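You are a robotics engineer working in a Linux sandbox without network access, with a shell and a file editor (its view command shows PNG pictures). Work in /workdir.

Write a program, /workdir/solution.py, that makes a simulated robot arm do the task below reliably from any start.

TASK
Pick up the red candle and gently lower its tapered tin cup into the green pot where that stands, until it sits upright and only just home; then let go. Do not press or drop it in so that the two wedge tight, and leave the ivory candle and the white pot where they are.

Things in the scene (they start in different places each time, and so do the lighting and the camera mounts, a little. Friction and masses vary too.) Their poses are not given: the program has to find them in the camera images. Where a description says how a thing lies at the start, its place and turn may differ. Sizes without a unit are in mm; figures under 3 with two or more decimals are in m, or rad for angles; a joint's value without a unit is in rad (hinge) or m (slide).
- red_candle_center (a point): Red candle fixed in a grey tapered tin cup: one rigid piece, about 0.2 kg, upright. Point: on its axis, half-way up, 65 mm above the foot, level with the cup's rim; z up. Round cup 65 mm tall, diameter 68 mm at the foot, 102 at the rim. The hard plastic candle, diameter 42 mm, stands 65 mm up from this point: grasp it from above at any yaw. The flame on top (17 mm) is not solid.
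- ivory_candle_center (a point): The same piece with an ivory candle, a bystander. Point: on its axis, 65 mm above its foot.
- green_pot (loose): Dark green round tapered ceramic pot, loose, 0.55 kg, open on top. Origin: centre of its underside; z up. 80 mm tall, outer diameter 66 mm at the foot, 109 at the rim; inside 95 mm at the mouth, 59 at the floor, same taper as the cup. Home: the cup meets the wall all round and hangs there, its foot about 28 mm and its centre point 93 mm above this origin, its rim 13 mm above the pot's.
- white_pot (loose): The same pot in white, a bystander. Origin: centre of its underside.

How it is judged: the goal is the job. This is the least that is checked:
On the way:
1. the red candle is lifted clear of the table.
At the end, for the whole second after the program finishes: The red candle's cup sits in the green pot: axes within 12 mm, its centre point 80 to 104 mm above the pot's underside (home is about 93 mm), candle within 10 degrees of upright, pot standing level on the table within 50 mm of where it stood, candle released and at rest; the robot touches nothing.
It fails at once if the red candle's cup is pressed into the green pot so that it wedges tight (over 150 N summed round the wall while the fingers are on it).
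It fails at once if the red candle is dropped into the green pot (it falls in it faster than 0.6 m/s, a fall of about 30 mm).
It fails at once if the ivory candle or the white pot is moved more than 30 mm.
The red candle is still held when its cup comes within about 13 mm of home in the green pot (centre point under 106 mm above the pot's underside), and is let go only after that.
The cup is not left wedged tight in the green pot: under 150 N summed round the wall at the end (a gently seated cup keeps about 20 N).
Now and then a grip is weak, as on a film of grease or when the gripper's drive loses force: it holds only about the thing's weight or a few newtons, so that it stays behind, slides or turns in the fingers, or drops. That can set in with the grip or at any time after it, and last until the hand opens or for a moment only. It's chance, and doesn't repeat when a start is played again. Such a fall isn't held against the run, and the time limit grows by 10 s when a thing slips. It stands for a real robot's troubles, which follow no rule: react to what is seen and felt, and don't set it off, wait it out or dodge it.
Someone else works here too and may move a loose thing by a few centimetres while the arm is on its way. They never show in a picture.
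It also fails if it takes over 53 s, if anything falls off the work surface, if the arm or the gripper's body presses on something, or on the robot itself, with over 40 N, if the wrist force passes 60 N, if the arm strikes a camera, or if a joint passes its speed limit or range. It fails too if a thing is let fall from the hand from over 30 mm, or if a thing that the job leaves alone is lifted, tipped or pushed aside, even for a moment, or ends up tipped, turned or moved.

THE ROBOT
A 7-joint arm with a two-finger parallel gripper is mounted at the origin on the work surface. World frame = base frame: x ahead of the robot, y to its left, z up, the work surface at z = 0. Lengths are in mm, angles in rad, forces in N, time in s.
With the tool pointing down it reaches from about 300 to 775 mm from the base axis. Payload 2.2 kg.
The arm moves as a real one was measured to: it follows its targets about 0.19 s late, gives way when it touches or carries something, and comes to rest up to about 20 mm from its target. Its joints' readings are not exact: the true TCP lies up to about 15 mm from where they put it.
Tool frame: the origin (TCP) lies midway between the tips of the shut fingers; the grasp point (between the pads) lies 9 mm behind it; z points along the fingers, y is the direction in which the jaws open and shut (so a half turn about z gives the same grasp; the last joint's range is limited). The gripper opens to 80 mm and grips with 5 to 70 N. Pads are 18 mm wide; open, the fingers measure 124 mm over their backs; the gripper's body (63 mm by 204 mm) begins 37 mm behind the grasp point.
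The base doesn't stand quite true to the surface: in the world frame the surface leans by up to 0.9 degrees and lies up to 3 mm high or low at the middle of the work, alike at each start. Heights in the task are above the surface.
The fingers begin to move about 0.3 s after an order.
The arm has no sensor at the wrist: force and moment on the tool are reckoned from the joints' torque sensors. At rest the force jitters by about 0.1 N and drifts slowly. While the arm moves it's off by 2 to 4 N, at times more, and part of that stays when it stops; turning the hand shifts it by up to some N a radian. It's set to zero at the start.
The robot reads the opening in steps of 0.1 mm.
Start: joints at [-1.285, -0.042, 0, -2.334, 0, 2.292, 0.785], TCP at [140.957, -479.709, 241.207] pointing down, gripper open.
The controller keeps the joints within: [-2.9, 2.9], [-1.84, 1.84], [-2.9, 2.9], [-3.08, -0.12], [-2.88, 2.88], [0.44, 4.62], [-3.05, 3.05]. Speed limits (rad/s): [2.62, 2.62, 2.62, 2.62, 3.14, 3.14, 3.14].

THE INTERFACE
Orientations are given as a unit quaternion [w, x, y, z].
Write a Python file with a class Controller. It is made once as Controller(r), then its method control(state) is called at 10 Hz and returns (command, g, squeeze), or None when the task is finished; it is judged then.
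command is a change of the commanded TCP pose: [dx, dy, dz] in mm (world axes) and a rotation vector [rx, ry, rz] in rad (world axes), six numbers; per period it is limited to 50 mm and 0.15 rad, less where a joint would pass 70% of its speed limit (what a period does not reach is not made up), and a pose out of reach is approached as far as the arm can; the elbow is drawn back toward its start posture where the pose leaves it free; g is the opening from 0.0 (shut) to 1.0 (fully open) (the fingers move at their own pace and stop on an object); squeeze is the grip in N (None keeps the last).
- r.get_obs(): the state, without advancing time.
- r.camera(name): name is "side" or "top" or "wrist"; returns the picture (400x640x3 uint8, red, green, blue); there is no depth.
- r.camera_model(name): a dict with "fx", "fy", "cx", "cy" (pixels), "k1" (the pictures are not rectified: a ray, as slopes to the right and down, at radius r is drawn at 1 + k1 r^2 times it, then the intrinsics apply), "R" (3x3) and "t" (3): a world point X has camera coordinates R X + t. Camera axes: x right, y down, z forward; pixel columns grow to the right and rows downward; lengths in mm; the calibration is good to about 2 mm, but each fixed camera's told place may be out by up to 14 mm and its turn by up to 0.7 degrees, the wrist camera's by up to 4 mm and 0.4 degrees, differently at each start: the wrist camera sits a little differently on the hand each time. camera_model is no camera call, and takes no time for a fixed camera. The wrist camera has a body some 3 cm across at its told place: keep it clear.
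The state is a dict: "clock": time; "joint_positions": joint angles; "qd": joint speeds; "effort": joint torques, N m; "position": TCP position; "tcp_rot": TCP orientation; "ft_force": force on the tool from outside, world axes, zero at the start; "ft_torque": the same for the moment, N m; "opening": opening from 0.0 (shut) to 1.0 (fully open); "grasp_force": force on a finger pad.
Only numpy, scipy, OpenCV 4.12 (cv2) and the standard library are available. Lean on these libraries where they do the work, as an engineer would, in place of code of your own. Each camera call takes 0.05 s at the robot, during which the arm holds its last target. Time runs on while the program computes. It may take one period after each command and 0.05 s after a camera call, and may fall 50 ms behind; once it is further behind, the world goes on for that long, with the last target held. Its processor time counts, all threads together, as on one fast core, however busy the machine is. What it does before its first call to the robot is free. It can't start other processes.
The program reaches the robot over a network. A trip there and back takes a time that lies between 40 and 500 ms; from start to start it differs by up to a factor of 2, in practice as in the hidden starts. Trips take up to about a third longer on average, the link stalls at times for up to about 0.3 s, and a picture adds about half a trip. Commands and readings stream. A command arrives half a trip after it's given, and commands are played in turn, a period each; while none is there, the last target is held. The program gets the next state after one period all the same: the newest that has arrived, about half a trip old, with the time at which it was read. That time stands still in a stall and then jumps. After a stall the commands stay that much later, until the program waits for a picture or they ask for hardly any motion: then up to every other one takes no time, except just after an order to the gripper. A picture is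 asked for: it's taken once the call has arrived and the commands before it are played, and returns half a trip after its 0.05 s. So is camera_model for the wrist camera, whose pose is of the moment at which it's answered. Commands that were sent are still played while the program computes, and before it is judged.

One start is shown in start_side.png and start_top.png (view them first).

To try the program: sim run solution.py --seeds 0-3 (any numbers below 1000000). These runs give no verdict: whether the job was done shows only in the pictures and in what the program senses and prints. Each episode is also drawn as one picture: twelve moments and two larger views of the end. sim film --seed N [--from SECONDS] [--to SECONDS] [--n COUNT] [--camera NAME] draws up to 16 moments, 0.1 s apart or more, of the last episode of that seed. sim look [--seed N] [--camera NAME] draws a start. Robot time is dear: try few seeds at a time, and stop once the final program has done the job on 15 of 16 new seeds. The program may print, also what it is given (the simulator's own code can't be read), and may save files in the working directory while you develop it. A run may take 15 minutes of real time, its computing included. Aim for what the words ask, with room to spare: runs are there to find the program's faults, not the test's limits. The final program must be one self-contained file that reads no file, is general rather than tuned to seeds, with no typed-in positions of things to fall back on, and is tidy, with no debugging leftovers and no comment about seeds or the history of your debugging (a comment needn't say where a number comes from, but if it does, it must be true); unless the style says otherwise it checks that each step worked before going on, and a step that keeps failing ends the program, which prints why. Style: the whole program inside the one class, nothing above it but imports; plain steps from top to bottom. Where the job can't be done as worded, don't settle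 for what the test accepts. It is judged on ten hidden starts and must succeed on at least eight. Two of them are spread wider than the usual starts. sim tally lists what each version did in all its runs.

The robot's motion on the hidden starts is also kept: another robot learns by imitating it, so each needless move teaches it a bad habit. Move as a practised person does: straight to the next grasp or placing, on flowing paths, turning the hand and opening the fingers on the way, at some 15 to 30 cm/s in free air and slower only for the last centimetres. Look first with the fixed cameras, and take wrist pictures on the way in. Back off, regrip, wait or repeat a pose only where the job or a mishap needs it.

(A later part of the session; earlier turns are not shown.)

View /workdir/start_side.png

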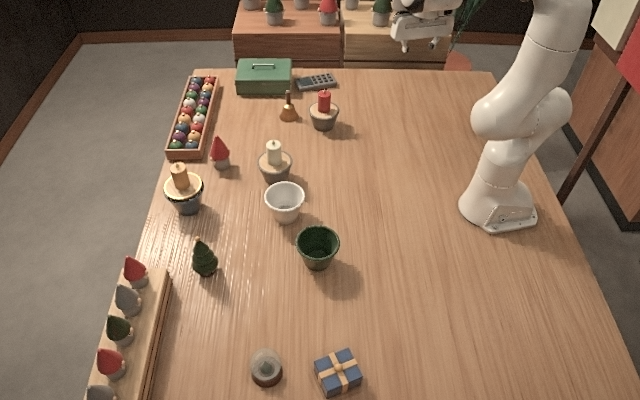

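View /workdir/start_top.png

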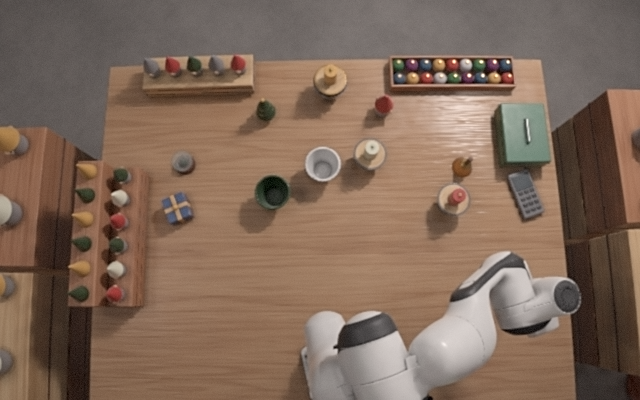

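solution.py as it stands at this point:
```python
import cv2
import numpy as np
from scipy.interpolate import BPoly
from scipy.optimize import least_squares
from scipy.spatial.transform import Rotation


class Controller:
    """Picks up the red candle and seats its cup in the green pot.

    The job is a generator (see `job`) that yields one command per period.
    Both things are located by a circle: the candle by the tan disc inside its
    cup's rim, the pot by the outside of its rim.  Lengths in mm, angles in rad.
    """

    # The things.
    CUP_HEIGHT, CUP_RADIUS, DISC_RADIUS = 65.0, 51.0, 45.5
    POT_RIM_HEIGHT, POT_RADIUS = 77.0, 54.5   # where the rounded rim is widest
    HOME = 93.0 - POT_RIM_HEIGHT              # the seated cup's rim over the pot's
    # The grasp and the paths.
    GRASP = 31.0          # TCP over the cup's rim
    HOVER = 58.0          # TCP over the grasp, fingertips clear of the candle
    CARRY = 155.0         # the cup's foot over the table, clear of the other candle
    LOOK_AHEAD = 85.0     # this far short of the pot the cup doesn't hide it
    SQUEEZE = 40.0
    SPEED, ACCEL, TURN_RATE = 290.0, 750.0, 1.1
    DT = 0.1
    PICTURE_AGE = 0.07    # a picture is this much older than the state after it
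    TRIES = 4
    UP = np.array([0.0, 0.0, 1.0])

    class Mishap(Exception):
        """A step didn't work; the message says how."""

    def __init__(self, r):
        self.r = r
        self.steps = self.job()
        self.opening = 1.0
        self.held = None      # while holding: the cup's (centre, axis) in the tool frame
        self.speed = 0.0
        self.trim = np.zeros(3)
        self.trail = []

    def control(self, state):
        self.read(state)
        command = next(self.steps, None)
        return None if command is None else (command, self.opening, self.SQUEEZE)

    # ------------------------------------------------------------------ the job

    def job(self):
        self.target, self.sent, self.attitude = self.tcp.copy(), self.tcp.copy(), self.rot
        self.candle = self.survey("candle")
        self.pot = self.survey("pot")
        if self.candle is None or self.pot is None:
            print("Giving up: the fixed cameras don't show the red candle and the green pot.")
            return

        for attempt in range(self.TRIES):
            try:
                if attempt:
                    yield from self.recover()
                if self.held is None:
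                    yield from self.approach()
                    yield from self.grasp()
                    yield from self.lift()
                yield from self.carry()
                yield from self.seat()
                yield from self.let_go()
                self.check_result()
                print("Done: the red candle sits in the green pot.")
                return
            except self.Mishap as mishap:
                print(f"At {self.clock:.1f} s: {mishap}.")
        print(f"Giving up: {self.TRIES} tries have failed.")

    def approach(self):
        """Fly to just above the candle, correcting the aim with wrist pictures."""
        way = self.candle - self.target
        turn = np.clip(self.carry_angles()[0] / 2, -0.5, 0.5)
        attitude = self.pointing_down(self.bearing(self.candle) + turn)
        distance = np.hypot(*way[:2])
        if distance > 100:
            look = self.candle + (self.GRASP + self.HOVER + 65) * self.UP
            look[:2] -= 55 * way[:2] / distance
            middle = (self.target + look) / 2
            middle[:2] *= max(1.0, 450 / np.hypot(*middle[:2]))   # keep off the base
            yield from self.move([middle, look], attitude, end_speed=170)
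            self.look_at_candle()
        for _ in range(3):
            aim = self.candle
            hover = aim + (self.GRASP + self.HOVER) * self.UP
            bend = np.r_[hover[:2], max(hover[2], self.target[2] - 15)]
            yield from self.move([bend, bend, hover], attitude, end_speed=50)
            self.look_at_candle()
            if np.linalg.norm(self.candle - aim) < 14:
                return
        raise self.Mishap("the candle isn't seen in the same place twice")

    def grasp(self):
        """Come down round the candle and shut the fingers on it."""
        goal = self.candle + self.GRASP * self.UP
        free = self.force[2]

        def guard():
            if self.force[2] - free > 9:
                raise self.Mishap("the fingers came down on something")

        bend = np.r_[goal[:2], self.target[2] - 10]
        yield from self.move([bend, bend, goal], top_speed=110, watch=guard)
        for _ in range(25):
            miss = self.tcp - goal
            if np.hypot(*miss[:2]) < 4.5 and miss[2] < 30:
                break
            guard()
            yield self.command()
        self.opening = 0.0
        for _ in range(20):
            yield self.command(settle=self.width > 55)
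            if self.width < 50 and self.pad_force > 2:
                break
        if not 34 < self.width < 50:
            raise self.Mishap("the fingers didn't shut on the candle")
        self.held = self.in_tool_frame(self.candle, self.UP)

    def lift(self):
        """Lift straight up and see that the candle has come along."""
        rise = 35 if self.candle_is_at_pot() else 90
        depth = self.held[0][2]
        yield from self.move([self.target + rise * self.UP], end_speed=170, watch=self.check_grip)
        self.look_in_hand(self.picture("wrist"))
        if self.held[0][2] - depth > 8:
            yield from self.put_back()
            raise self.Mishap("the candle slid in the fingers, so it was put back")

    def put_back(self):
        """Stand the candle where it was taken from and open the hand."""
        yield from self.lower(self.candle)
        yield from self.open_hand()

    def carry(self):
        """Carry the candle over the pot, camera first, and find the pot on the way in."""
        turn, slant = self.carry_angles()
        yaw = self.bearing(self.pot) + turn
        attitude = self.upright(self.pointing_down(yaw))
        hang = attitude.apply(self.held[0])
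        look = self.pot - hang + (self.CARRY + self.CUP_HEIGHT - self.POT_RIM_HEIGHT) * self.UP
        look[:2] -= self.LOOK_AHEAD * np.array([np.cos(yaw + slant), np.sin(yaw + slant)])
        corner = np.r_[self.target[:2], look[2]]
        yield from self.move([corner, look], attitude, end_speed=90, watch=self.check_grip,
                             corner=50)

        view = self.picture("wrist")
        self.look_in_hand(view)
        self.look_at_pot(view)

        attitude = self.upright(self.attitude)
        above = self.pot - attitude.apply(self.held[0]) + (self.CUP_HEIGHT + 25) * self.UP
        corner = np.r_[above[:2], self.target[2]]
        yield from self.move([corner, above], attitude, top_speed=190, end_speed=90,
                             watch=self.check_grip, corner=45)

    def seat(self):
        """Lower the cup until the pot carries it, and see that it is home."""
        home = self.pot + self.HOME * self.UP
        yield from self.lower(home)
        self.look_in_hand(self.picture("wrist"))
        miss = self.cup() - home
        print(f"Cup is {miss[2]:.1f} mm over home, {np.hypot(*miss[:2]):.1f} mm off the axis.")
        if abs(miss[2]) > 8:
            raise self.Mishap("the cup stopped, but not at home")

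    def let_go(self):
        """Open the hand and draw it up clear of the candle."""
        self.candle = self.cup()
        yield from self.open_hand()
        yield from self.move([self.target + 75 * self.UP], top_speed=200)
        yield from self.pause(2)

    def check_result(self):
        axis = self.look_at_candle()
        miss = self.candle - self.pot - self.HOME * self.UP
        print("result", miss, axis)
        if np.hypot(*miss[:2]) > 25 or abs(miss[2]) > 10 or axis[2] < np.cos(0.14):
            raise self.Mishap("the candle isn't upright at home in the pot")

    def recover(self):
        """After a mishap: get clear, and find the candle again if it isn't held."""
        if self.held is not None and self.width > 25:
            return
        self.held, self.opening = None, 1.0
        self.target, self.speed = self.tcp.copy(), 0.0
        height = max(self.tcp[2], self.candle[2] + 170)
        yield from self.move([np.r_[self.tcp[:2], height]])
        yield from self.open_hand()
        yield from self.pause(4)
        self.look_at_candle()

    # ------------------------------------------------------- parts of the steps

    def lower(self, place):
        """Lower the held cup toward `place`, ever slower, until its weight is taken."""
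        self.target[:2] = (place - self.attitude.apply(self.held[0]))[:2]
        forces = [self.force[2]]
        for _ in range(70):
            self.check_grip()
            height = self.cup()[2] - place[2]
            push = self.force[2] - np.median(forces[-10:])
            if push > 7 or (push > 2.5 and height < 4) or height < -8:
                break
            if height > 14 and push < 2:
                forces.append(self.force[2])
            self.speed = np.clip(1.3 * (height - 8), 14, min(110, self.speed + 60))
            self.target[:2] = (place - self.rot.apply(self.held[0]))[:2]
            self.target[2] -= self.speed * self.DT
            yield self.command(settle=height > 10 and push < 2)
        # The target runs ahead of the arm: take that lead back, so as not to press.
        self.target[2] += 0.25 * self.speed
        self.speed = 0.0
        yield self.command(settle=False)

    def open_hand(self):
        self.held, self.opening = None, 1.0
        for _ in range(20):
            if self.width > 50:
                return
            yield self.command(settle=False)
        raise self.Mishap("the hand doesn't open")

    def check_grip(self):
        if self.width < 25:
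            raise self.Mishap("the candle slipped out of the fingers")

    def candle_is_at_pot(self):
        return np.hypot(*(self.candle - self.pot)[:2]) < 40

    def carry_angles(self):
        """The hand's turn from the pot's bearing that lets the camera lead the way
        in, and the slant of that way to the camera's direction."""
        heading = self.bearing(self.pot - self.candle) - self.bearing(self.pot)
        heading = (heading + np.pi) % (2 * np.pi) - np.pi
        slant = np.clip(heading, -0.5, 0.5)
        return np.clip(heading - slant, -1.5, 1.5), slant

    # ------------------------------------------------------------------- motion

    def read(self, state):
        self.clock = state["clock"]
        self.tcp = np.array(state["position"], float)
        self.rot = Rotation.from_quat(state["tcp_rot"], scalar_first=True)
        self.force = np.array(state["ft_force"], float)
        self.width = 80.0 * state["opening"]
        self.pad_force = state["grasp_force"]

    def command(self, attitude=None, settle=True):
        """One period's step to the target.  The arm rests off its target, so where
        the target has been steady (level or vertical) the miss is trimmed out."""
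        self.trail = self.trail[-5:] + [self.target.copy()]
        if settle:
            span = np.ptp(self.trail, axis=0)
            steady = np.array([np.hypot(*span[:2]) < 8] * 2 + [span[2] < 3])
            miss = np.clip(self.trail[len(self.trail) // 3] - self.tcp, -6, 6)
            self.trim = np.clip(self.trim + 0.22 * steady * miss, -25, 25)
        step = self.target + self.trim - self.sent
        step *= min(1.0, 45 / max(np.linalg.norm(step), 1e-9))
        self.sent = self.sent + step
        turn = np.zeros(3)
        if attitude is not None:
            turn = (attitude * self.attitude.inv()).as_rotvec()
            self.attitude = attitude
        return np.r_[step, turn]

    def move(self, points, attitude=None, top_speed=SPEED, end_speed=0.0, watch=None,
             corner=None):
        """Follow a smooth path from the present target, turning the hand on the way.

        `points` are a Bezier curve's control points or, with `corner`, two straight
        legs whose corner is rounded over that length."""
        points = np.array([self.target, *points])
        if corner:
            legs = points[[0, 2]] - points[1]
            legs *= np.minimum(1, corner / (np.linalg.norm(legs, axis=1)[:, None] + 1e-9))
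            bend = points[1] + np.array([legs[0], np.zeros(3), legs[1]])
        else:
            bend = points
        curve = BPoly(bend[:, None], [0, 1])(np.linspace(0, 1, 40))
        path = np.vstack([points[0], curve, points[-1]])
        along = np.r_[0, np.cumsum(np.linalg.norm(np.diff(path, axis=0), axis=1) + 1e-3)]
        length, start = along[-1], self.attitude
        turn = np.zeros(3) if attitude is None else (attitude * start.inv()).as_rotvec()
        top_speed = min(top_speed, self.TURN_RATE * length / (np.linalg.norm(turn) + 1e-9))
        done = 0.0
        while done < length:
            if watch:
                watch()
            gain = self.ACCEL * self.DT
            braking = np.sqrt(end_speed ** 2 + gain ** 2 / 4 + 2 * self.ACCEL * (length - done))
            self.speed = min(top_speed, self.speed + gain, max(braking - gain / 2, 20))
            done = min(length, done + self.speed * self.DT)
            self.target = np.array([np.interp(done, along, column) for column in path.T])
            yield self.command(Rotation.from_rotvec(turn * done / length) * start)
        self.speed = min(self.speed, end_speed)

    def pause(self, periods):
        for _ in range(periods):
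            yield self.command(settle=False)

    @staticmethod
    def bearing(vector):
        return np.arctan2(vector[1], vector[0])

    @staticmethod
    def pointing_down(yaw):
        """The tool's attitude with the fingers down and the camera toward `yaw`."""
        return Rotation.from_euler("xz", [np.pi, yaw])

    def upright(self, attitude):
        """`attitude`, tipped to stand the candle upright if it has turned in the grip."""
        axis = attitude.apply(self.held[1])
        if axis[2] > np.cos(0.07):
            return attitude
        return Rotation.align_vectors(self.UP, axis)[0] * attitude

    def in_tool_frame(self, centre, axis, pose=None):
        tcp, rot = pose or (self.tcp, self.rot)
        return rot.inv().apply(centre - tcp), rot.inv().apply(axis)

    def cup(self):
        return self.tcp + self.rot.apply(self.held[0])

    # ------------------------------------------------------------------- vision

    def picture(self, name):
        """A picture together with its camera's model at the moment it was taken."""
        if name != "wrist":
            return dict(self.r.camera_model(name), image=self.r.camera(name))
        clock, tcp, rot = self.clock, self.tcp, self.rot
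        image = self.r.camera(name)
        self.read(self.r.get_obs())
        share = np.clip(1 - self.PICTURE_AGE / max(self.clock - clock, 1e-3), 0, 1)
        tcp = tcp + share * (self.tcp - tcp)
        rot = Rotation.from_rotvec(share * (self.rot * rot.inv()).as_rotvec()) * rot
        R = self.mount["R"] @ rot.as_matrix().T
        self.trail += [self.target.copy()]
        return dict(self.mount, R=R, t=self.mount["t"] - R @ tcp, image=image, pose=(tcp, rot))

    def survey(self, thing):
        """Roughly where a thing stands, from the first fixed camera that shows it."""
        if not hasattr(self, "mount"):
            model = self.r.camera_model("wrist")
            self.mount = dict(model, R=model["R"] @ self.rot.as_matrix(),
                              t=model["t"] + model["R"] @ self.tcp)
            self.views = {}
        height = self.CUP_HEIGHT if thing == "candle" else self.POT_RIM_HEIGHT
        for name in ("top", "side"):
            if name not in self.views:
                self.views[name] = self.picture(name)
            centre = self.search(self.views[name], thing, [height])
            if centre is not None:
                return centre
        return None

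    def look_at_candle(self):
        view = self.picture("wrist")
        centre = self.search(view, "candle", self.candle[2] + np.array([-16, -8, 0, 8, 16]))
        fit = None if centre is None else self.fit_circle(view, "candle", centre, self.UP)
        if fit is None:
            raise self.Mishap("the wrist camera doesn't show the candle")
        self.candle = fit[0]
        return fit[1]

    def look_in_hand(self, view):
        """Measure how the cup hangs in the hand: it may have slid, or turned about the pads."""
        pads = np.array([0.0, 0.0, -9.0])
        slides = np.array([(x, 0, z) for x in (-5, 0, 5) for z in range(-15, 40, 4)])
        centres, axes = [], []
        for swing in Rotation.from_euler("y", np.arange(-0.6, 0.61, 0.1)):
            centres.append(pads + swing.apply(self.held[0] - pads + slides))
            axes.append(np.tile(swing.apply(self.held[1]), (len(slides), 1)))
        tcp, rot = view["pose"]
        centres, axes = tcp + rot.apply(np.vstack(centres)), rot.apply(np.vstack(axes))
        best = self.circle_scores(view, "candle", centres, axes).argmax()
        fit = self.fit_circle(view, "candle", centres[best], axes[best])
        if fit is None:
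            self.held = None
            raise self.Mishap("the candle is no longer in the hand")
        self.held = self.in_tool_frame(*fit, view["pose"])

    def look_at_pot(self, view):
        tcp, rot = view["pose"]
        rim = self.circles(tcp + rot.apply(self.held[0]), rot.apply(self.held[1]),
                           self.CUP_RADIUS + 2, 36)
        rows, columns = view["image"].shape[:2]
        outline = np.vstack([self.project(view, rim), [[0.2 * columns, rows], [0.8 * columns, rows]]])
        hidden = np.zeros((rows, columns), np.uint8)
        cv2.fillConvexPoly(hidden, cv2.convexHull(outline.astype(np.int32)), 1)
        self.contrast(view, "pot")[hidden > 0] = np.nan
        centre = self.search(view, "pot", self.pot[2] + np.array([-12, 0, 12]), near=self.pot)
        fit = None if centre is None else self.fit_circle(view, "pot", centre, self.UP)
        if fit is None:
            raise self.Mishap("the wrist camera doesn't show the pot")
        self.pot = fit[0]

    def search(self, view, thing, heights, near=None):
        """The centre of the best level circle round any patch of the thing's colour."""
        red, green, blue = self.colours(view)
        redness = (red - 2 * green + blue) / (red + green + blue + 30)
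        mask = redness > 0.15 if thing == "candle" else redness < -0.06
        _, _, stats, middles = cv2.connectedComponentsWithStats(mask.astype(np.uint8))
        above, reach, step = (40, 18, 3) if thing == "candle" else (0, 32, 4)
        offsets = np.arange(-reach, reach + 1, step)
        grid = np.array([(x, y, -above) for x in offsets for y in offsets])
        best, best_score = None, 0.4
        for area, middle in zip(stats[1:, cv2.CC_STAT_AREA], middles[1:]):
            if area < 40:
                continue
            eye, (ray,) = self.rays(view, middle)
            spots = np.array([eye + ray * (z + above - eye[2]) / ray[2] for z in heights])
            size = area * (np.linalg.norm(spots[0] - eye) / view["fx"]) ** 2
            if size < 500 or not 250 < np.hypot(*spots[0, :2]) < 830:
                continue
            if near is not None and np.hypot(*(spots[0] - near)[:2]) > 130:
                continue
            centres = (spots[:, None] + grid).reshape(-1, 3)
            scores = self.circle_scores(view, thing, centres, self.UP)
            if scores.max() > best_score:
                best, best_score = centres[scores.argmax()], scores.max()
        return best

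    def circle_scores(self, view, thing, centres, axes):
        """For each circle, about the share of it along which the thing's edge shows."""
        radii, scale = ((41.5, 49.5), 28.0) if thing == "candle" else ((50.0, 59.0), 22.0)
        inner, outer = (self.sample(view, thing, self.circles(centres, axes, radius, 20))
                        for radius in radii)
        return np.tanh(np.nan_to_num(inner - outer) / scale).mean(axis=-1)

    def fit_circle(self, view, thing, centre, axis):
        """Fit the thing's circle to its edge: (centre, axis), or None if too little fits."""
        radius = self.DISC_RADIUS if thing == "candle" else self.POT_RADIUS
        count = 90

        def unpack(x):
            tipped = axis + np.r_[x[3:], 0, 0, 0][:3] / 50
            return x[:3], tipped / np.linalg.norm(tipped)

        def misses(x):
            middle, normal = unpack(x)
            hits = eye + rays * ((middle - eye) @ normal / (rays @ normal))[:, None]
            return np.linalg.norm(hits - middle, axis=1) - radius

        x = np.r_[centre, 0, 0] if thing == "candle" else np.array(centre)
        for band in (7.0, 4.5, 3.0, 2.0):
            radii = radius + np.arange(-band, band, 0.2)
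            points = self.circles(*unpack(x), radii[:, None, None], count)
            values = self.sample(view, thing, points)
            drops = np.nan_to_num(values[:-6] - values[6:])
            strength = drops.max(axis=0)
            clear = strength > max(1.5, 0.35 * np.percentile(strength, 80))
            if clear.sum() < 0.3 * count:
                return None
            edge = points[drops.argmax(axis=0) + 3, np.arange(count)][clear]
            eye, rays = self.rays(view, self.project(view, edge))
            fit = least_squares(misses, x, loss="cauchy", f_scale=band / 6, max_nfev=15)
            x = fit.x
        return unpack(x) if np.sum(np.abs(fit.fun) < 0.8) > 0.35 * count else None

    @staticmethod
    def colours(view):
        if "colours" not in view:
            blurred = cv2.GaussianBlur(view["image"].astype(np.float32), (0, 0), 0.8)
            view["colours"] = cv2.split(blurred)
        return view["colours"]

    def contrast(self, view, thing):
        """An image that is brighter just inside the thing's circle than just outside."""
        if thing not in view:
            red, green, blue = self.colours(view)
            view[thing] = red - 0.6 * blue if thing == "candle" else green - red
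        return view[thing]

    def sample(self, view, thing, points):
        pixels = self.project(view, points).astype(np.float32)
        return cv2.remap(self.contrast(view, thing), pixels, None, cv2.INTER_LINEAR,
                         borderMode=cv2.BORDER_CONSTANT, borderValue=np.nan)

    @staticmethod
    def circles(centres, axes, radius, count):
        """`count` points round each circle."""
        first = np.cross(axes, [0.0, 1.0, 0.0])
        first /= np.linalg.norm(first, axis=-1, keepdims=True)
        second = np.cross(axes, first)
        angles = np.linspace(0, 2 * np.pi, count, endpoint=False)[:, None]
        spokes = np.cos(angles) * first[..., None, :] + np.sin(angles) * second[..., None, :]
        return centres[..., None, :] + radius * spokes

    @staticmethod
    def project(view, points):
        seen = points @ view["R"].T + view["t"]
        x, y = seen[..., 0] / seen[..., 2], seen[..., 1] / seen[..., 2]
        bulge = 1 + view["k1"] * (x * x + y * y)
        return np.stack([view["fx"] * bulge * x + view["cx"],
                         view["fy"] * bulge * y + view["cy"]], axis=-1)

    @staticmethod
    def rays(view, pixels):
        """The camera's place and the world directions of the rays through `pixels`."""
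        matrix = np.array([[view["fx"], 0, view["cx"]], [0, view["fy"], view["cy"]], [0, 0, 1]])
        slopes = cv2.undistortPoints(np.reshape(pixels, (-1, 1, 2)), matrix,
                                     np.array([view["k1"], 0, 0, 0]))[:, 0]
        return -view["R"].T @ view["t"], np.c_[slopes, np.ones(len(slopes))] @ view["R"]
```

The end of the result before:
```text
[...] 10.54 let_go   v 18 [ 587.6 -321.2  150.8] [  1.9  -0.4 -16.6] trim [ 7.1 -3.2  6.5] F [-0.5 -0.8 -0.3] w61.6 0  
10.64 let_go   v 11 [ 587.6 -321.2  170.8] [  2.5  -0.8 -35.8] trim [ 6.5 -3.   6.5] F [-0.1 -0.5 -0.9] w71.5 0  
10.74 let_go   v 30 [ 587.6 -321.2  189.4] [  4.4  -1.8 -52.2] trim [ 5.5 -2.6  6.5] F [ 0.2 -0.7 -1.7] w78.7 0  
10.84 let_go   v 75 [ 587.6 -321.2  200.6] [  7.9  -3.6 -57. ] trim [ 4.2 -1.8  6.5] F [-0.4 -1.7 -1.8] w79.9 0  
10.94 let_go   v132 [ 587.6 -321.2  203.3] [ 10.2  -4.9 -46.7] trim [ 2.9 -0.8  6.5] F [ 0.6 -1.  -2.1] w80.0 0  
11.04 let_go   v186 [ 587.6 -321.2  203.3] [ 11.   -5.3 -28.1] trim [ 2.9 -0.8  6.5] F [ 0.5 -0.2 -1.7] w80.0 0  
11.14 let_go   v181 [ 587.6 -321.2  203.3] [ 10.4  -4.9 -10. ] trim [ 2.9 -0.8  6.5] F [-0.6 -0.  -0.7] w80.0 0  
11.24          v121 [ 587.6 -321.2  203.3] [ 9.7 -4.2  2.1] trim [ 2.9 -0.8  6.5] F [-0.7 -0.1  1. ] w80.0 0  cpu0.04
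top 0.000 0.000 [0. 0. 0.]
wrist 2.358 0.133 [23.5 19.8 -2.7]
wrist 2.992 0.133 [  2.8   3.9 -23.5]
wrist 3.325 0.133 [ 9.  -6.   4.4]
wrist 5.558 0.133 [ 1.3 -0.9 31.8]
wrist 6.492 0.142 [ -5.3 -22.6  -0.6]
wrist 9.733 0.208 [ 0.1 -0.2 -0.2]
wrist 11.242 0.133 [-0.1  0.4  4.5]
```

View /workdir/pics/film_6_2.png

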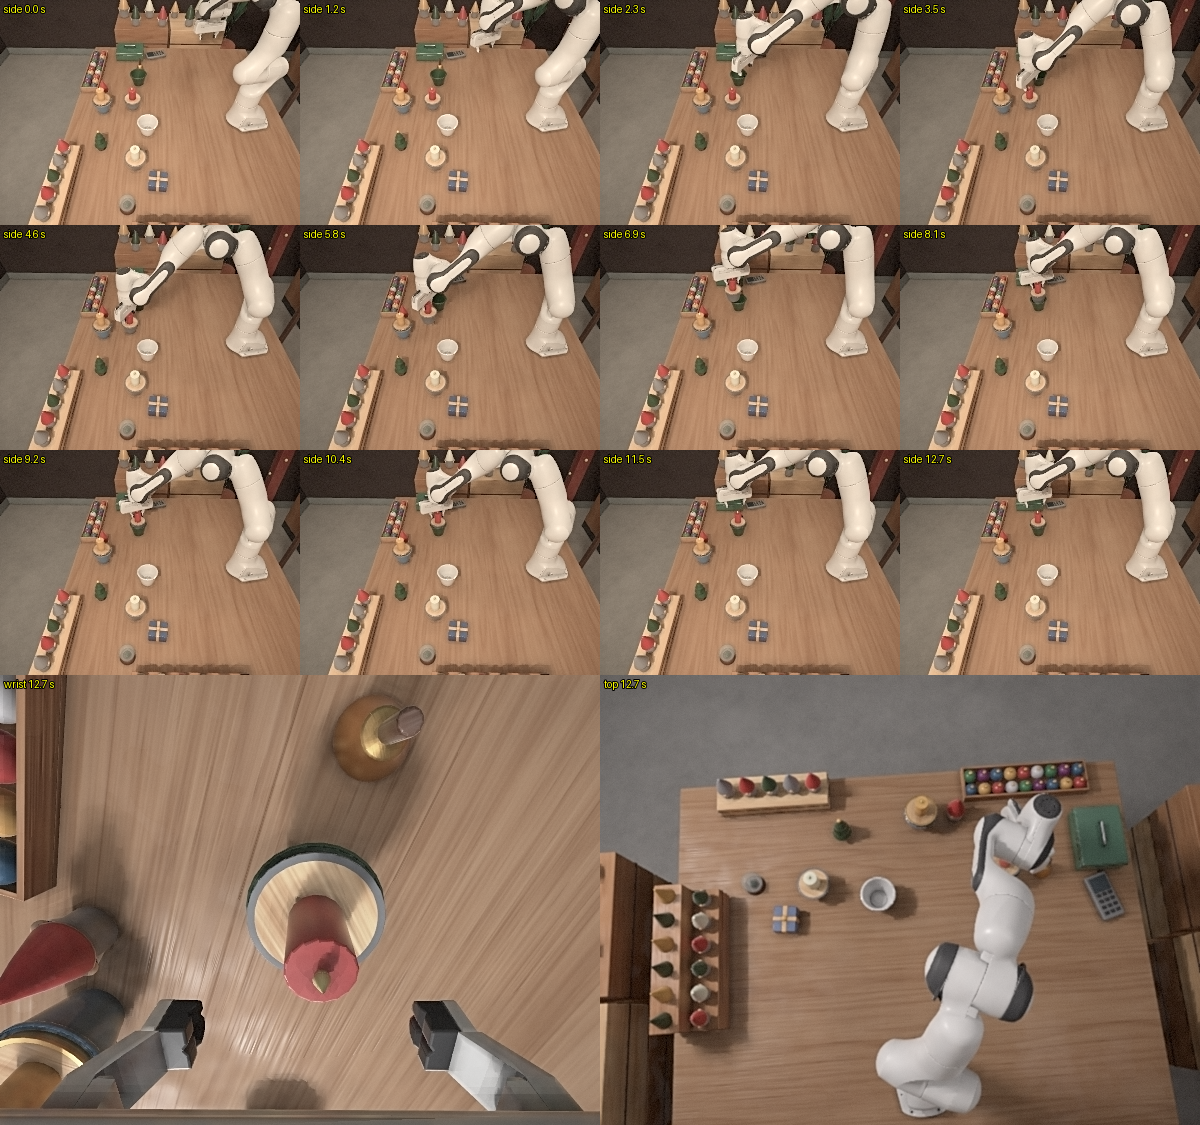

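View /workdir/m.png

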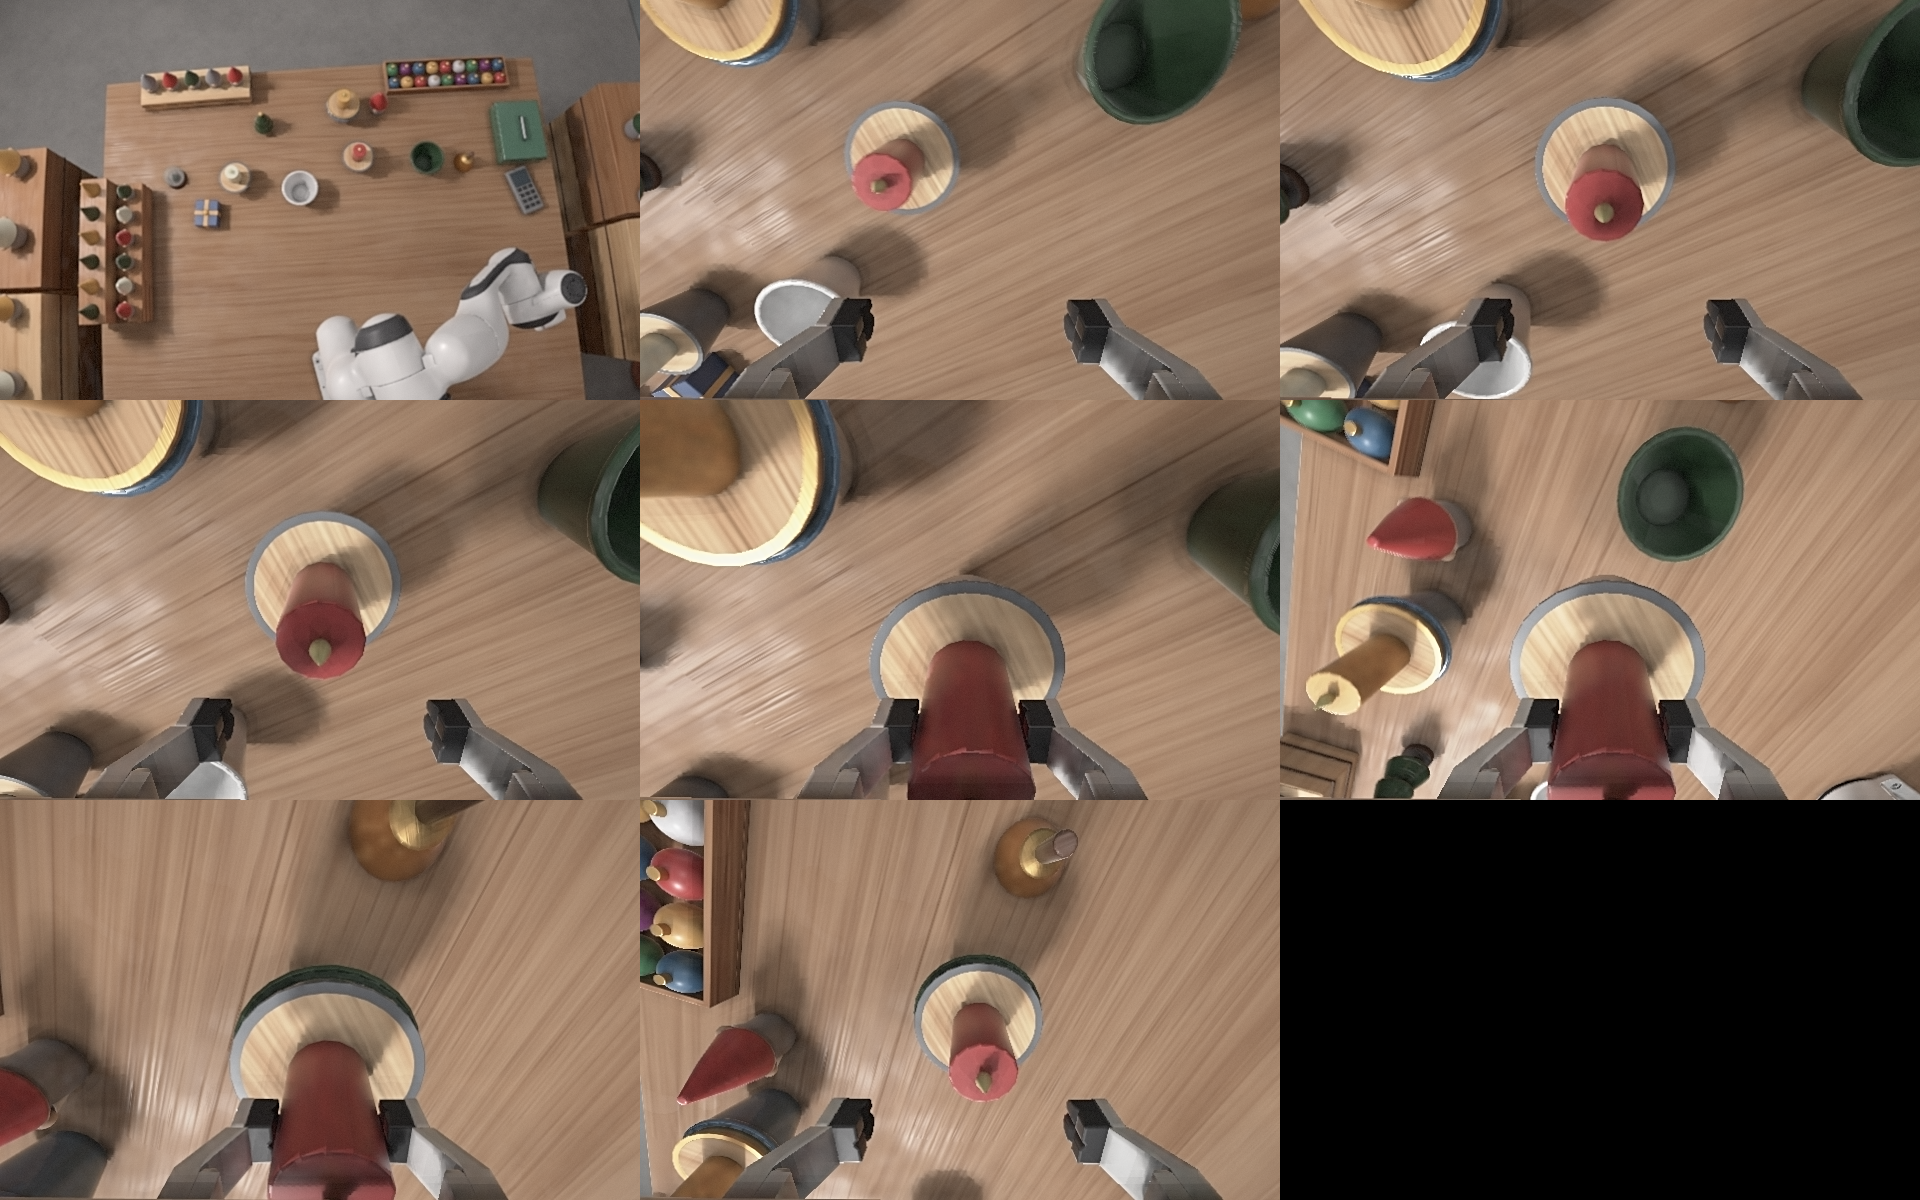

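```bash
cd /workdir; cat > ed.py <<'E'
import re
s=open('solution.py').read()
def rep(a,b):
    global s
    assert s.count(a)==1,(s.count(a),a); s=s.replace(a,b)
def body(name,new):
    global s
    m=re.search(r'    def %s\(.*?(?=\n    (def |@|# -)|\Z)'%name,s,re.S); s=s[:m.start()]+new.strip('\n')+'\n'+s[m.end():]
E
cat > e1.py <<'E'
exec(open('ed.py').read())
body('__init__','''
    def __init__(self, r):
        self.r = r
        self.read(r.get_obs())
        model = r.camera_model("wrist")
        self.mount = dict(model, R=model["R"] @ self.rot.as_matrix(),
                          t=model["t"] + model["R"] @ self.tcp)
        self.target, self.attitude = self.tcp.copy(), self.rot
        self.sent, self.trim = self.tcp.copy(), np.zeros(3)
        self.trail = [(self.tcp.copy(), self.trim)] * 7
        self.speed, self.opening = 0.0, 1.0
        self.candle, self.axis = None, self.UP    # the standing cup's rim centre and axis
        self.held = None                          # the same in the tool frame, while held
        self.pot = None                           # the centre of the pot's rim
        self.steps = self.job()
''')
body('job','''
    def job(self):
        self.survey()
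        if self.candle is None or self.pot is None:
            print("Giving up: the fixed cameras don't show the red candle and the green pot.")
            return
        for attempt in range(self.TRIES):
            try:
                if attempt:
                    yield from self.recover()
                fell_in = self.held is None and self.candle_is_in_pot()
                if self.held is None:
                    yield from self.approach()
                    yield from self.grasp()
                    yield from self.lift(30 if fell_in else 95)
                if not fell_in:
                    yield from self.carry()
                yield from self.seat()
                yield from self.let_go()
                print("Done: the red candle sits in the green pot.")
                return
            except self.Mishap as mishap:
                print(f"At {self.clock:.1f} s: {mishap}.")
        print(f"Giving up: {self.TRIES} tries have failed.")

    def survey(self):
        """Find roughly where the two things stand, with the fixed cameras."""
        for name in ("top", "side"):
            view = self.picture(name)
            if self.candle is None:
                self.candle, _ = self.search(view, "candle", [self.CUP_HEIGHT])
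            if self.pot is None:
                self.pot, _ = self.search(view, "pot", [self.POT_RIM_HEIGHT])
            if self.candle is not None and self.pot is not None:
                return
''')
s=s[:s.rindex('    def survey(self, thing)')]+s[s.index('    def look_at_candle'):]
body('approach','''
    def approach(self):
        """Fly to just above the candle, correcting the aim with wrist pictures."""
        level = self.attitude
        way = (self.candle - self.target) * [1, 1, 0]
        if np.linalg.norm(way) > 100:
            turn = np.clip(self.carry_angles()[0] / 2, -0.5, 0.5)
            level = self.pointing_down(self.bearing(self.candle) + turn)
            look = self.candle + (self.GRASP + self.HOVER + 65) * self.UP
            look -= 60 * way / np.linalg.norm(way)
            middle = (self.target + look) / 2
            middle[:2] *= max(1.0, 450 / np.hypot(*middle[:2]))   # keep off the base
            yield from self.move([middle, look], level, end_speed=190)
            self.look_at_candle()
        for _ in range(3):
            aim = self.candle
            hover = aim + (self.GRASP + self.HOVER) * self.axis
            bend = np.r_[hover[:2], max(hover[2], self.target[2] - 15)]
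            attitude = self.tipped(level, -level.apply(self.UP), self.axis)
            yield from self.move([bend, bend, hover], attitude, top_speed=200, end_speed=80)
            self.look_at_candle()
            if np.linalg.norm(self.candle - aim) < 16:
                return
        raise self.Mishap("the candle isn't seen in the same place twice")
''')
body('grasp','''
    def grasp(self):
        """Come down round the candle, centre on it once more and shut the fingers."""
        free = self.force[2]

        def guard():
            if self.force[2] - free > 9:
                raise self.Mishap("the fingers came down on something")

        goal = self.candle + self.GRASP * self.axis
        bend = goal + (self.HOVER - 10) * self.axis
        yield from self.move([bend, bend, goal], top_speed=110, end_speed=50, watch=guard)
        self.look_at_candle()
        self.target = self.candle + self.GRASP * self.axis
        if np.linalg.norm(self.target - goal) > 25:
            self.target = goal
            raise self.Mishap("the candle moved as the hand came down")
        for _ in range(25):
            miss = self.rot.inv().apply(self.tcp - self.target)
            if np.all(np.abs(miss) < [6, 7, 30]):
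                break
            guard()
            yield self.command()
        self.opening = 0.0
        for _ in range(20):
            yield self.command(settle=self.width > 60)
            if self.width < 50 and self.pad_force > 2 or self.width < 25:
                break
        if not 34 < self.width < 50:
            raise self.Mishap("the fingers didn't shut on the candle")
        self.held = self.in_tool_frame(self.candle, self.axis)
''')
body('lift','''
    def lift(self, rise):
        """Lift straight up and see that the candle has come along."""
        depth = self.held[0][2]
        yield from self.move([self.target + rise * self.UP], end_speed=200, watch=self.check_grip)
        self.look_in_hand(self.picture("wrist"))
        if self.held[0][2] - depth > 6:
            yield from self.lower(self.candle)
            yield from self.open_hand()
            raise self.Mishap("the candle slid in the fingers, so it was put back")
''')
s=s[:s.index('    def put_back')]+s[s.index('    def carry(self)'):]
body('carry','''
    def carry(self):
        """Carry the candle over the pot, camera first, and find the pot on the way in."""
        turn, slant = self.carry_angles()
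        yaw = self.bearing(self.pot) + turn
        attitude = self.upright(self.pointing_down(yaw))
        look = self.pot - attitude.apply(self.held[0])
        look[2] += self.CARRY + self.CUP_HEIGHT - self.POT_RIM_HEIGHT
        look[:2] -= self.LOOK_AHEAD * np.array([np.cos(yaw + slant), np.sin(yaw + slant)])
        corner = np.r_[self.target[:2], look[2]]
        yield from self.move([corner, look], attitude, end_speed=140, watch=self.check_grip,
                             rounding=50)
        view = self.picture("wrist")
        self.look_in_hand(view)
        self.look_at_pot(view)

        attitude = self.upright(self.attitude)
        above = self.pot - attitude.apply(self.held[0]) + (self.CUP_HEIGHT + 18) * self.UP
        corner = np.r_[above[:2], self.target[2]]
        yield from self.move([corner, above], attitude, top_speed=160, end_speed=90,
                             watch=self.check_grip, rounding=45)
        view = self.picture("wrist")
        self.look_in_hand(view)
        self.check_pot(view)
''')
body('let_go','''
    def let_go(self):
        """Open the hand, draw it up clear of the candle and see that the candle stays."""
        self.candle = self.cup()
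        yield from self.open_hand()
        yield from self.move([self.target + 75 * self.UP], top_speed=200)
        yield from self.pause(2)
        self.look_at_candle()
        miss = self.candle - self.pot - self.HOME * self.UP
        print("result", miss, self.axis)
        if not self.candle_is_in_pot() or abs(miss[2]) > 10 or self.axis[2] < np.cos(0.14):
            raise self.Mishap("the candle isn't upright at home in the pot")
''')
s=s[:s.index('    def check_result')]+s[s.index('    def recover'):]
body('lower','''
    def lower(self, place):
        """Lower the held cup toward `place`, ever slower, until its weight is taken."""
        forces = [self.force[2]]
        for _ in range(70):
            self.check_grip()
            height = self.cup()[2] - place[2]
            push = self.force[2] - np.median(forces[-10:])
            if push > 6 or (push > 2.8 and height < 3) or height < -7:
                break
            if height > 14 and push < 2:
                forces.append(self.force[2])
            self.speed = np.clip(1.4 * (height - 5), 18, min(110, self.speed + 60))
            self.target = np.r_[(place - self.rot.apply(self.held[0]))[:2],
                                self.target[2] - self.speed * self.DT]
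            yield self.command(self.upright(self.attitude, self.TURN_RATE * self.DT / 2),
                               settle=height > 7 and push < 2)
        # The target runs ahead of the arm: take that lead back, so as not to press.
        self.target = self.target + 0.2 * self.speed * self.UP
        self.speed = 0.0
        yield self.command(settle=False)
''')
rep('def candle_is_at_pot','def candle_is_in_pot')
rep('[:2]) < 40','[:2]) < 30')
body('command','''
    def command(self, attitude=None, settle=True):
        """One period's step to the target.  The arm comes to rest off its target, so
        where the target has been steady (level or in height) the miss is trimmed out."""
        self.trail = self.trail[1:] + [(self.target, self.trim)]
        if settle:
            span = np.ptp([target for target, _ in self.trail[1:]], axis=0)
            steady = np.array([np.hypot(*span[:2]) < 8] * 2 + [span[2] < 4])
            target, trim = self.trail[2]      # what the arm is following by now
            miss = target - self.tcp - (self.trim - trim)
            self.trim = np.clip(self.trim + 0.25 * steady * np.clip(miss, -7, 7), -25, 25)
        step = self.target + self.trim - self.sent
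        step *= min(1.0, 45 / max(np.linalg.norm(step), 1e-9))
        self.sent = self.sent + step
        attitude = self.attitude if attitude is None else attitude
        turn, self.attitude = attitude * self.attitude.inv(), attitude
        return np.r_[step, turn.as_rotvec()]
''')
rep("self.trail = [(self.tcp.copy(), self.trim)] * 7","self.trail = [(self.target, self.trim)] * 7   # the last periods' aims")
rep('        self.trail += [self.target.copy()]\n','        self.trail = self.trail[1:] + [(self.target, self.trim)]\n')
body('move','''
    def move(self, points, attitude=None, top_speed=SPEED, end_speed=0.0, watch=None,
             rounding=None):
        """Follow a smooth path from the present target, turning the hand on the way.

        `points` are a Bezier curve's control points or, with `rounding`, the ends of
        two straight legs whose corner is rounded over that length."""
        points = bend = np.array([self.target, *points])
        if rounding:
            legs = points - points[1]
            lengths = np.linalg.norm(legs, axis=1)[:, None]
            bend = points[1] + legs * rounding / np.maximum(lengths, rounding)
        path = np.vstack([points[0], BPoly(bend[:, None], [0, 1])(np.linspace(0, 1, 40)), points[-1]])
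        along = np.r_[0, np.cumsum(np.linalg.norm(np.diff(path, axis=0), axis=1) + 1e-3)]
        length, start = along[-1], self.attitude
        turn = np.zeros(3) if attitude is None else (attitude * start.inv()).as_rotvec()
        top_speed = min(top_speed, self.TURN_RATE * length / (np.linalg.norm(turn) + 1e-9))

        gain, marks = self.ACCEL * self.DT, [0.0]
        while marks[-1] < length:
            braking = np.sqrt(end_speed ** 2 + 2 * self.ACCEL * (length - marks[-1])) - gain / 2
            self.speed = min(top_speed, self.speed + gain, max(braking, 25))
            marks.append(marks[-1] + self.speed * self.DT)
        self.speed = min(self.speed, end_speed)
        for share in np.array(marks[1:]) / marks[-1]:
            if watch:
                watch()
            self.target = np.array([np.interp(share * length, along, row) for row in path.T])
            yield self.command(Rotation.from_rotvec(share * turn) * start)
''')
body('upright','''
    @staticmethod
    def tipped(attitude, axis, wanted, most=np.pi):
        """`attitude` tipped, by at most `most`, to turn `axis` into `wanted`; left as it
        is if the two differ by no more than the cameras' error."""
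        tip = Rotation.align_vectors(wanted, axis)[0]
        angle = tip.magnitude()
        return attitude if angle < 0.08 else tip ** min(1.0, most / angle) * attitude

    def upright(self, attitude, most=np.pi):
        """`attitude`, tipped to stand the candle upright if it has turned in the grip."""
        return self.tipped(attitude, attitude.apply(self.held[1]), self.UP, most)
''')
body('look_at_candle','''
    def look_at_candle(self):
        view = self.picture("wrist")
        heights = self.candle[2] + np.arange(-16, 17, 8)
        fit = self.fit_circle(view, "candle", *self.search(view, "candle", heights, [self.axis]))
        if fit is None:
            raise self.Mishap("the wrist camera doesn't show the candle")
        self.candle, axis = fit
        self.axis = axis if axis[2] < np.cos(0.09) else self.UP
''')
body('look_at_pot','''
    def look_at_pot(self, view):
        self.blank_out_cup(view)
        heights = self.pot[2] + np.array([-12, 0, 12])
        fit = self.fit_circle(view, "pot", *self.search(view, "pot", heights, near=self.pot))
        if fit is None:
            raise self.Mishap("the wrist camera doesn't show the pot")
        self.pot = fit[0]

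    def check_pot(self, view):
        """See that what little shows of the pot beside the cup is still in its place."""
        self.blank_out_cup(view)
        grid = np.array([(x, y, 0) for x in (-5, 0, 5) for y in (-5, 0, 5)])
        inner, outer = (self.sample(view, "pot", self.circles(self.pot + grid, self.UP, radius, 72))
                        for radius in (50.0, 59.0))
        shown, fitting = np.isfinite(inner - outer).sum(axis=1), (inner - outer > 10).sum(axis=1)
        print("pot check", shown, fitting)
        if shown.min() >= 5 and np.all(fitting < 0.6 * shown):
            raise self.Mishap("the pot has been moved")

    def blank_out_cup(self, view):
        """Mark the part of the picture that the held candle and the fingers hide."""
        tcp, rot = view["pose"]
        rim = self.circles(tcp + rot.apply(self.held[0]), rot.apply(self.held[1]),
                           self.CUP_RADIUS + 1, 36)
        rows, columns = view["image"].shape[:2]
        outline = np.vstack([self.project(view, rim), [[0.2 * columns, rows], [0.8 * columns, rows]]])
        hidden = np.zeros((rows, columns), np.uint8)
        cv2.fillConvexPoly(hidden, cv2.convexHull(outline.astype(np.int32)), 1)
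        self.contrast(view, "pot")[hidden > 0] = np.nan
''')
body('search','''
    def search(self, view, thing, heights, axes=(UP,), near=None):
        """The best circle round any patch of the thing's colour: (centre or None, axis)."""
        red, green, blue = self.colours(view)
        redness = (red - 2 * green + blue) / (red + green + blue + 30)
        mask = redness > 0.15 if thing == "candle" else redness < -0.06
        _, _, stats, middles = cv2.connectedComponentsWithStats(mask.astype(np.uint8))
        above, reach, step = (42, 18, 3) if thing == "candle" else (0, 32, 4)
        offsets = np.arange(-reach, reach + 1, step)
        grid = np.array([(x, y, 0) for x in offsets for y in offsets])
        best, best_score = (None, self.UP), 0.35
        for area, middle in zip(stats[1:, cv2.CC_STAT_AREA], middles[1:]):
            if area < 40:
                continue
            eye, (ray,) = self.rays(view, middle)
            for axis in axes:
                ranges = (np.array(heights) + above * axis[2] - eye[2]) / ray[2]
                spots = eye + ranges[:, None] * ray - above * axis
                size = area * (ranges[0] / view["fx"]) ** 2
                if size < 500 or not 250 < np.hypot(*spots[0, :2]) < 830:
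                    continue
                if near is not None and np.hypot(*(spots[0] - near)[:2]) > 130:
                    continue
                centres = (spots[:, None] + grid).reshape(-1, 3)
                scores = self.circle_scores(view, thing, centres, axis)
                if scores.max() > best_score:
                    best, best_score = (centres[scores.argmax()], axis), scores.max()
        return best
''')
rep('''        radius = self.DISC_RADIUS if''','''        if centre is None:
            return None
        radius = self.DISC_RADIUS if''')
open('solution.py','w').write(s)
E
python3 e1.py; sed -i "s/self.steps = self.job()/self.steps = self.job()/" solution.py; cat solution.py devtail.py > dev.py; sim run dev.py --seeds 4-7
```

```text
seed 4: ran (14.16 s, 0.26 s of it while the program computed)
  peaks (forces smoothed over 0.04 s; joint_speed as a share of its limit): {'wrist_N': 1.94, 'joint_speed': 0.18}
  printed:
      2.29 candle [ 588.09 -218.32   65.3 ] [-0.02  0.01] hand [105.28 -59.58 159.29] w 80.0
      3.13 candle [ 586.15 -222.39   64.45] [-0.01  0.02] hand [  6.07  10.04 111.15] w 80.0
      3.88 candle None None hand None w 80.0
    At 3.9 s: the wrist camera doesn't show the candle.
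      5.48 candle [ 586.76 -222.9    66.47] [-0.01  0.02] hand [ -3.36  -2.92 165.84] w 80.0
      6.22 candle [ 586.57 -221.62   65.28] [-0.02  0.02] hand [  5.59   0.14 110.7 ] w 80.0
      6.97 candle None None hand None w 80.0
    At 7.0 s: the wrist camera doesn't show the candle.
      8.41 candle [ 586.39 -222.72   66.5 ] [-0.01  0.02] hand [ -2.17  -1.6  167.49] w 80.0
      9.15 candle [ 586.56 -221.53   66.68] [-0.01  0.02] hand [  6.34   0.24 110.93] w 80.0
      9.89 candle None None hand None w 80.0
    At 9.9 s: the wrist camera doesn't show the candle.
      11.34 candle [ 586.4  -222.77   66.3 ] [-0.01  0.02] hand [ -1.76  -1.24 169.18] w 80.0
      12.09 candle [ 586.55 -221.45   63.88] [-0.01  0.02] hand [  6.24   0.09 111.87] w 80.0
      12.83 candle None None hand None w 80.0
    At 12.8 s: the wrist camera doesn't show the candle.
    Giving up: 4 tries have failed.
    saved r2 max cpu 1.131
seed 5: ran (20.87 s)
  peaks (forces smoothed over 0.04 s; joint_speed as a share of its limit): {'wrist_N': 10.87, 'joint_speed': 0.39}
  printed:
      3.37 candle [644.96 185.74  65.84] [-0.02 -0.  ] hand [104.35 -16.43 154.3 ] w 80.0
      4.09 candle [644.82 184.2   65.39] [-0.03  0.01] hand [  8.09   6.77 115.88] w 80.0
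      4.81 candle [643.75 185.98  66.31] [-0.03  0.01] hand [ 5.29 -1.36 41.22] w 80.0
      6.22 candle [652.48 184.94 114.34] [0.07 0.11] hand [-2.19  2.09 20.83] w 41.1
      7.44 candle [536.73 170.15 209.31] [ 0.07 -0.12] hand [-1.97  2.13 24.73] w 41.1
      7.44 pot [444.34 214.52  70.91] [0. 0.] hand [ 42.06 -70.09 174.75] w 41.1
      8.47 candle [440.43 217.42 181.66] [-0.11  0.16] hand [-1.22  1.81 16.27] w 41.1
    pot check [25 28 30 23 26 29 21 25 28] [13 19 20  7 26 29  2 25 28]
      9.58 candle [444.9  213.24 109.21] [0.03 0.16] hand [-2.52  2.09 17.82] w 41.1
    Cup is 22.3 mm over home, 1.5 mm off the axis.
    At 9.6 s: the cup stopped, but not at home.
      10.61 candle [490.47 180.   214.43] [ 0.02 -0.13] hand [-2.3   2.07 21.16] w 41.1
      10.61 pot [442.42 215.78  71.  ] [0. 0.] hand [ 11.13 -30.25 172.61] w 41.1
      11.62 candle [445.41 221.43 176.37] [ 0.06 -0.03] hand [-2.1   2.04 20.65] w 41.1
    pot check [ 7 14 19  0 10 17  0  4 15] [ 7 14 10  0 10 17  0  4 15]
      12.73 candle [444.24 215.45 103.86] [ 0.04 -0.03] hand [-3.28  2.11 23.3 ] w 41.1
    Cup is 16.8 mm over home, 1.8 mm off the axis.
    At 12.7 s: the cup stopped, but not at home.
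      13.75 candle [482.52 185.73 220.92] [-0.    0.02] hand [-2.12  2.1  20.67] w 41.1
      13.75 pot [442.69 218.21  70.66] [0. 0.] hand [ 25.64 -22.01 175.15] w 41.1
      14.78 candle [443.66 218.82 182.8 ] [0.09 0.17] hand [-0.69  2.16 14.42] w 41.1
    pot check [22 26 29 21 24 27 18 23 26] [17 23 12 16 24 27  4 23 26]
      15.98 candle [443.02 218.09 105.88] [-0.03 -0.1 ] hand [-3.3   2.08 23.35] w 41.1
    Cup is 18.9 mm over home, 0.6 mm off the axis.
    At 16.0 s: the cup stopped, but not at home.
      17.01 candle [482.54 186.03 219.64] [-0.01  0.01] hand [-2.45  2.03 21.49] w 41.1
      17.01 pot [445.86 219.88  71.49] [0. 0.] hand [ 25.32 -19.5  173.82] w 41.1
      18.02 candle [447.32 218.63 174.15] [-0.01  0.04] hand [-2.53  1.96 21.65] w 41.1
    pot check [23 26 29 21 24 28 19 23 27] [13 25 29  4 24 28  1 13 25]
      19.55 candle [446.36 221.   104.67] [-0.1   0.16] hand [-2.58  1.63 18.47] w 41.1
    Cup is 16.8 mm over home, 1.3 mm off the axis.
    At 19.6 s: the cup stopped, but not at home.
    Giving up: 4 tries have failed.
    saved r5 max cpu 0.210
seed 6: ran (12.02 s)
  peaks (forces smoothed over 0.04 s; joint_speed as a share of its limit): {'wrist_N': 3.29, 'joint_speed': 0.21}
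  printed:
      2.58 candle [557.74 -53.52  70.24] [-0.01  0.01] hand [ 57.27 -84.77 153.59] w 80.0
      3.30 candle [558.91 -52.89  70.45] [-0.02  0.01] hand [ 11.33  -1.64 115.08] w 80.0
      4.01 candle [558.83 -51.17  71.72] [-0.02  0.01] hand [ 3.09 -2.53 46.94] w 80.0
      5.43 candle [565.47 -53.7  113.37] [-0.03  0.01] hand [-1.81  1.67 30.25] w 41.0
      5.96 candle [567.48 -70.21 201.74] [-0.03  0.03] hand [-1.82  1.69 30.16] w 41.0
      5.96 pot [ 625.28 -173.71   85.19] [0. 0.] hand [ 92.95  69.64 148.66] w 41.0
      6.97 candle [ 615.58 -171.47  186.23] [-0.01  0.04] hand [-1.75  1.71 30.07] w 41.0
    pot check [34 32 31 36 34 33 37 36 36] [25 32 31 20 34 30 12 14 15]
      9.09 candle [ 623.29 -171.84  101.61] [0.01 0.02] hand [-2.12  1.68 30.13] w 41.0
    Cup is 0.5 mm over home, 2.7 mm off the axis.
      10.70 candle [ 621.64 -173.15  100.49] [-0.02  0.02] hand [-16.6    6.37 102.84] w 80.0
    result [-3.64  0.57 -0.7 ] [0. 0. 1.]
    Done: the red candle sits in the green pot.
    saved r3 max cpu 0.179
seed 7: ran (13.36 s, 0.06 s of it while the program computed)
  peaks (forces smoothed over 0.04 s; joint_speed as a share of its limit): {'wrist_N': 6.5, 'joint_speed': 0.29}
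  printed:
      3.12 candle [682.76  48.66  69.69] [-0.04  0.03] hand [ 87.6  -10.13 152.06] w 80.0
      3.84 candle [683.41  48.06  70.3 ] [-0.03  0.02] hand [  7.54   7.48 103.41] w 80.0
      4.55 candle [682.57  49.82  71.23] [-0.03  0.02] hand [ 4.69 -1.45 42.55] w 80.0
      5.97 candle [690.16  48.88 114.03] [-0.04  0.01] hand [-1.68  0.01 27.34] w 41.1
      7.48 candle [497.94 178.19 217.81] [ 0.02 -0.02] hand [-1.67  0.06 27.28] w 41.1
      7.48 pot [404.59 234.19  73.37] [0. 0.] hand [ 78.62 -66.71 174.97] w 41.1
      8.47 candle [405.21 235.57 184.4 ] [ 0.01 -0.02] hand [-1.69  0.06 27.25] w 41.1
    pot check [28 31 33 27 30 32 25 29 30] [13 24 33 10 30 32  5 19 30]
      10.28 candle [404.85 237.1   96.64] [ 0.01 -0.03] hand [-1.76  0.01 27.16] w 41.1
    Cup is 7.2 mm over home, 3.0 mm off the axis.
      12.03 candle [403.5  239.02  95.39] [-0.03  0.01] hand [ 5.48 -4.71 96.02] w 80.0
    result [-1.09  4.83  6.03] [0. 0. 1.]
    Done: the red candle sits in the green pot.
    saved r4 max cpu 0.211
seed 4 drawn, picture: /workdir/pics/film_10_4.png
seed 5 drawn, picture: /workdir/pics/film_10_5.png
seed 6 drawn, picture: /workdir/pics/film_10_6.png
seed 7 drawn, picture: /workdir/pics/film_10_7.png
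4 run
```

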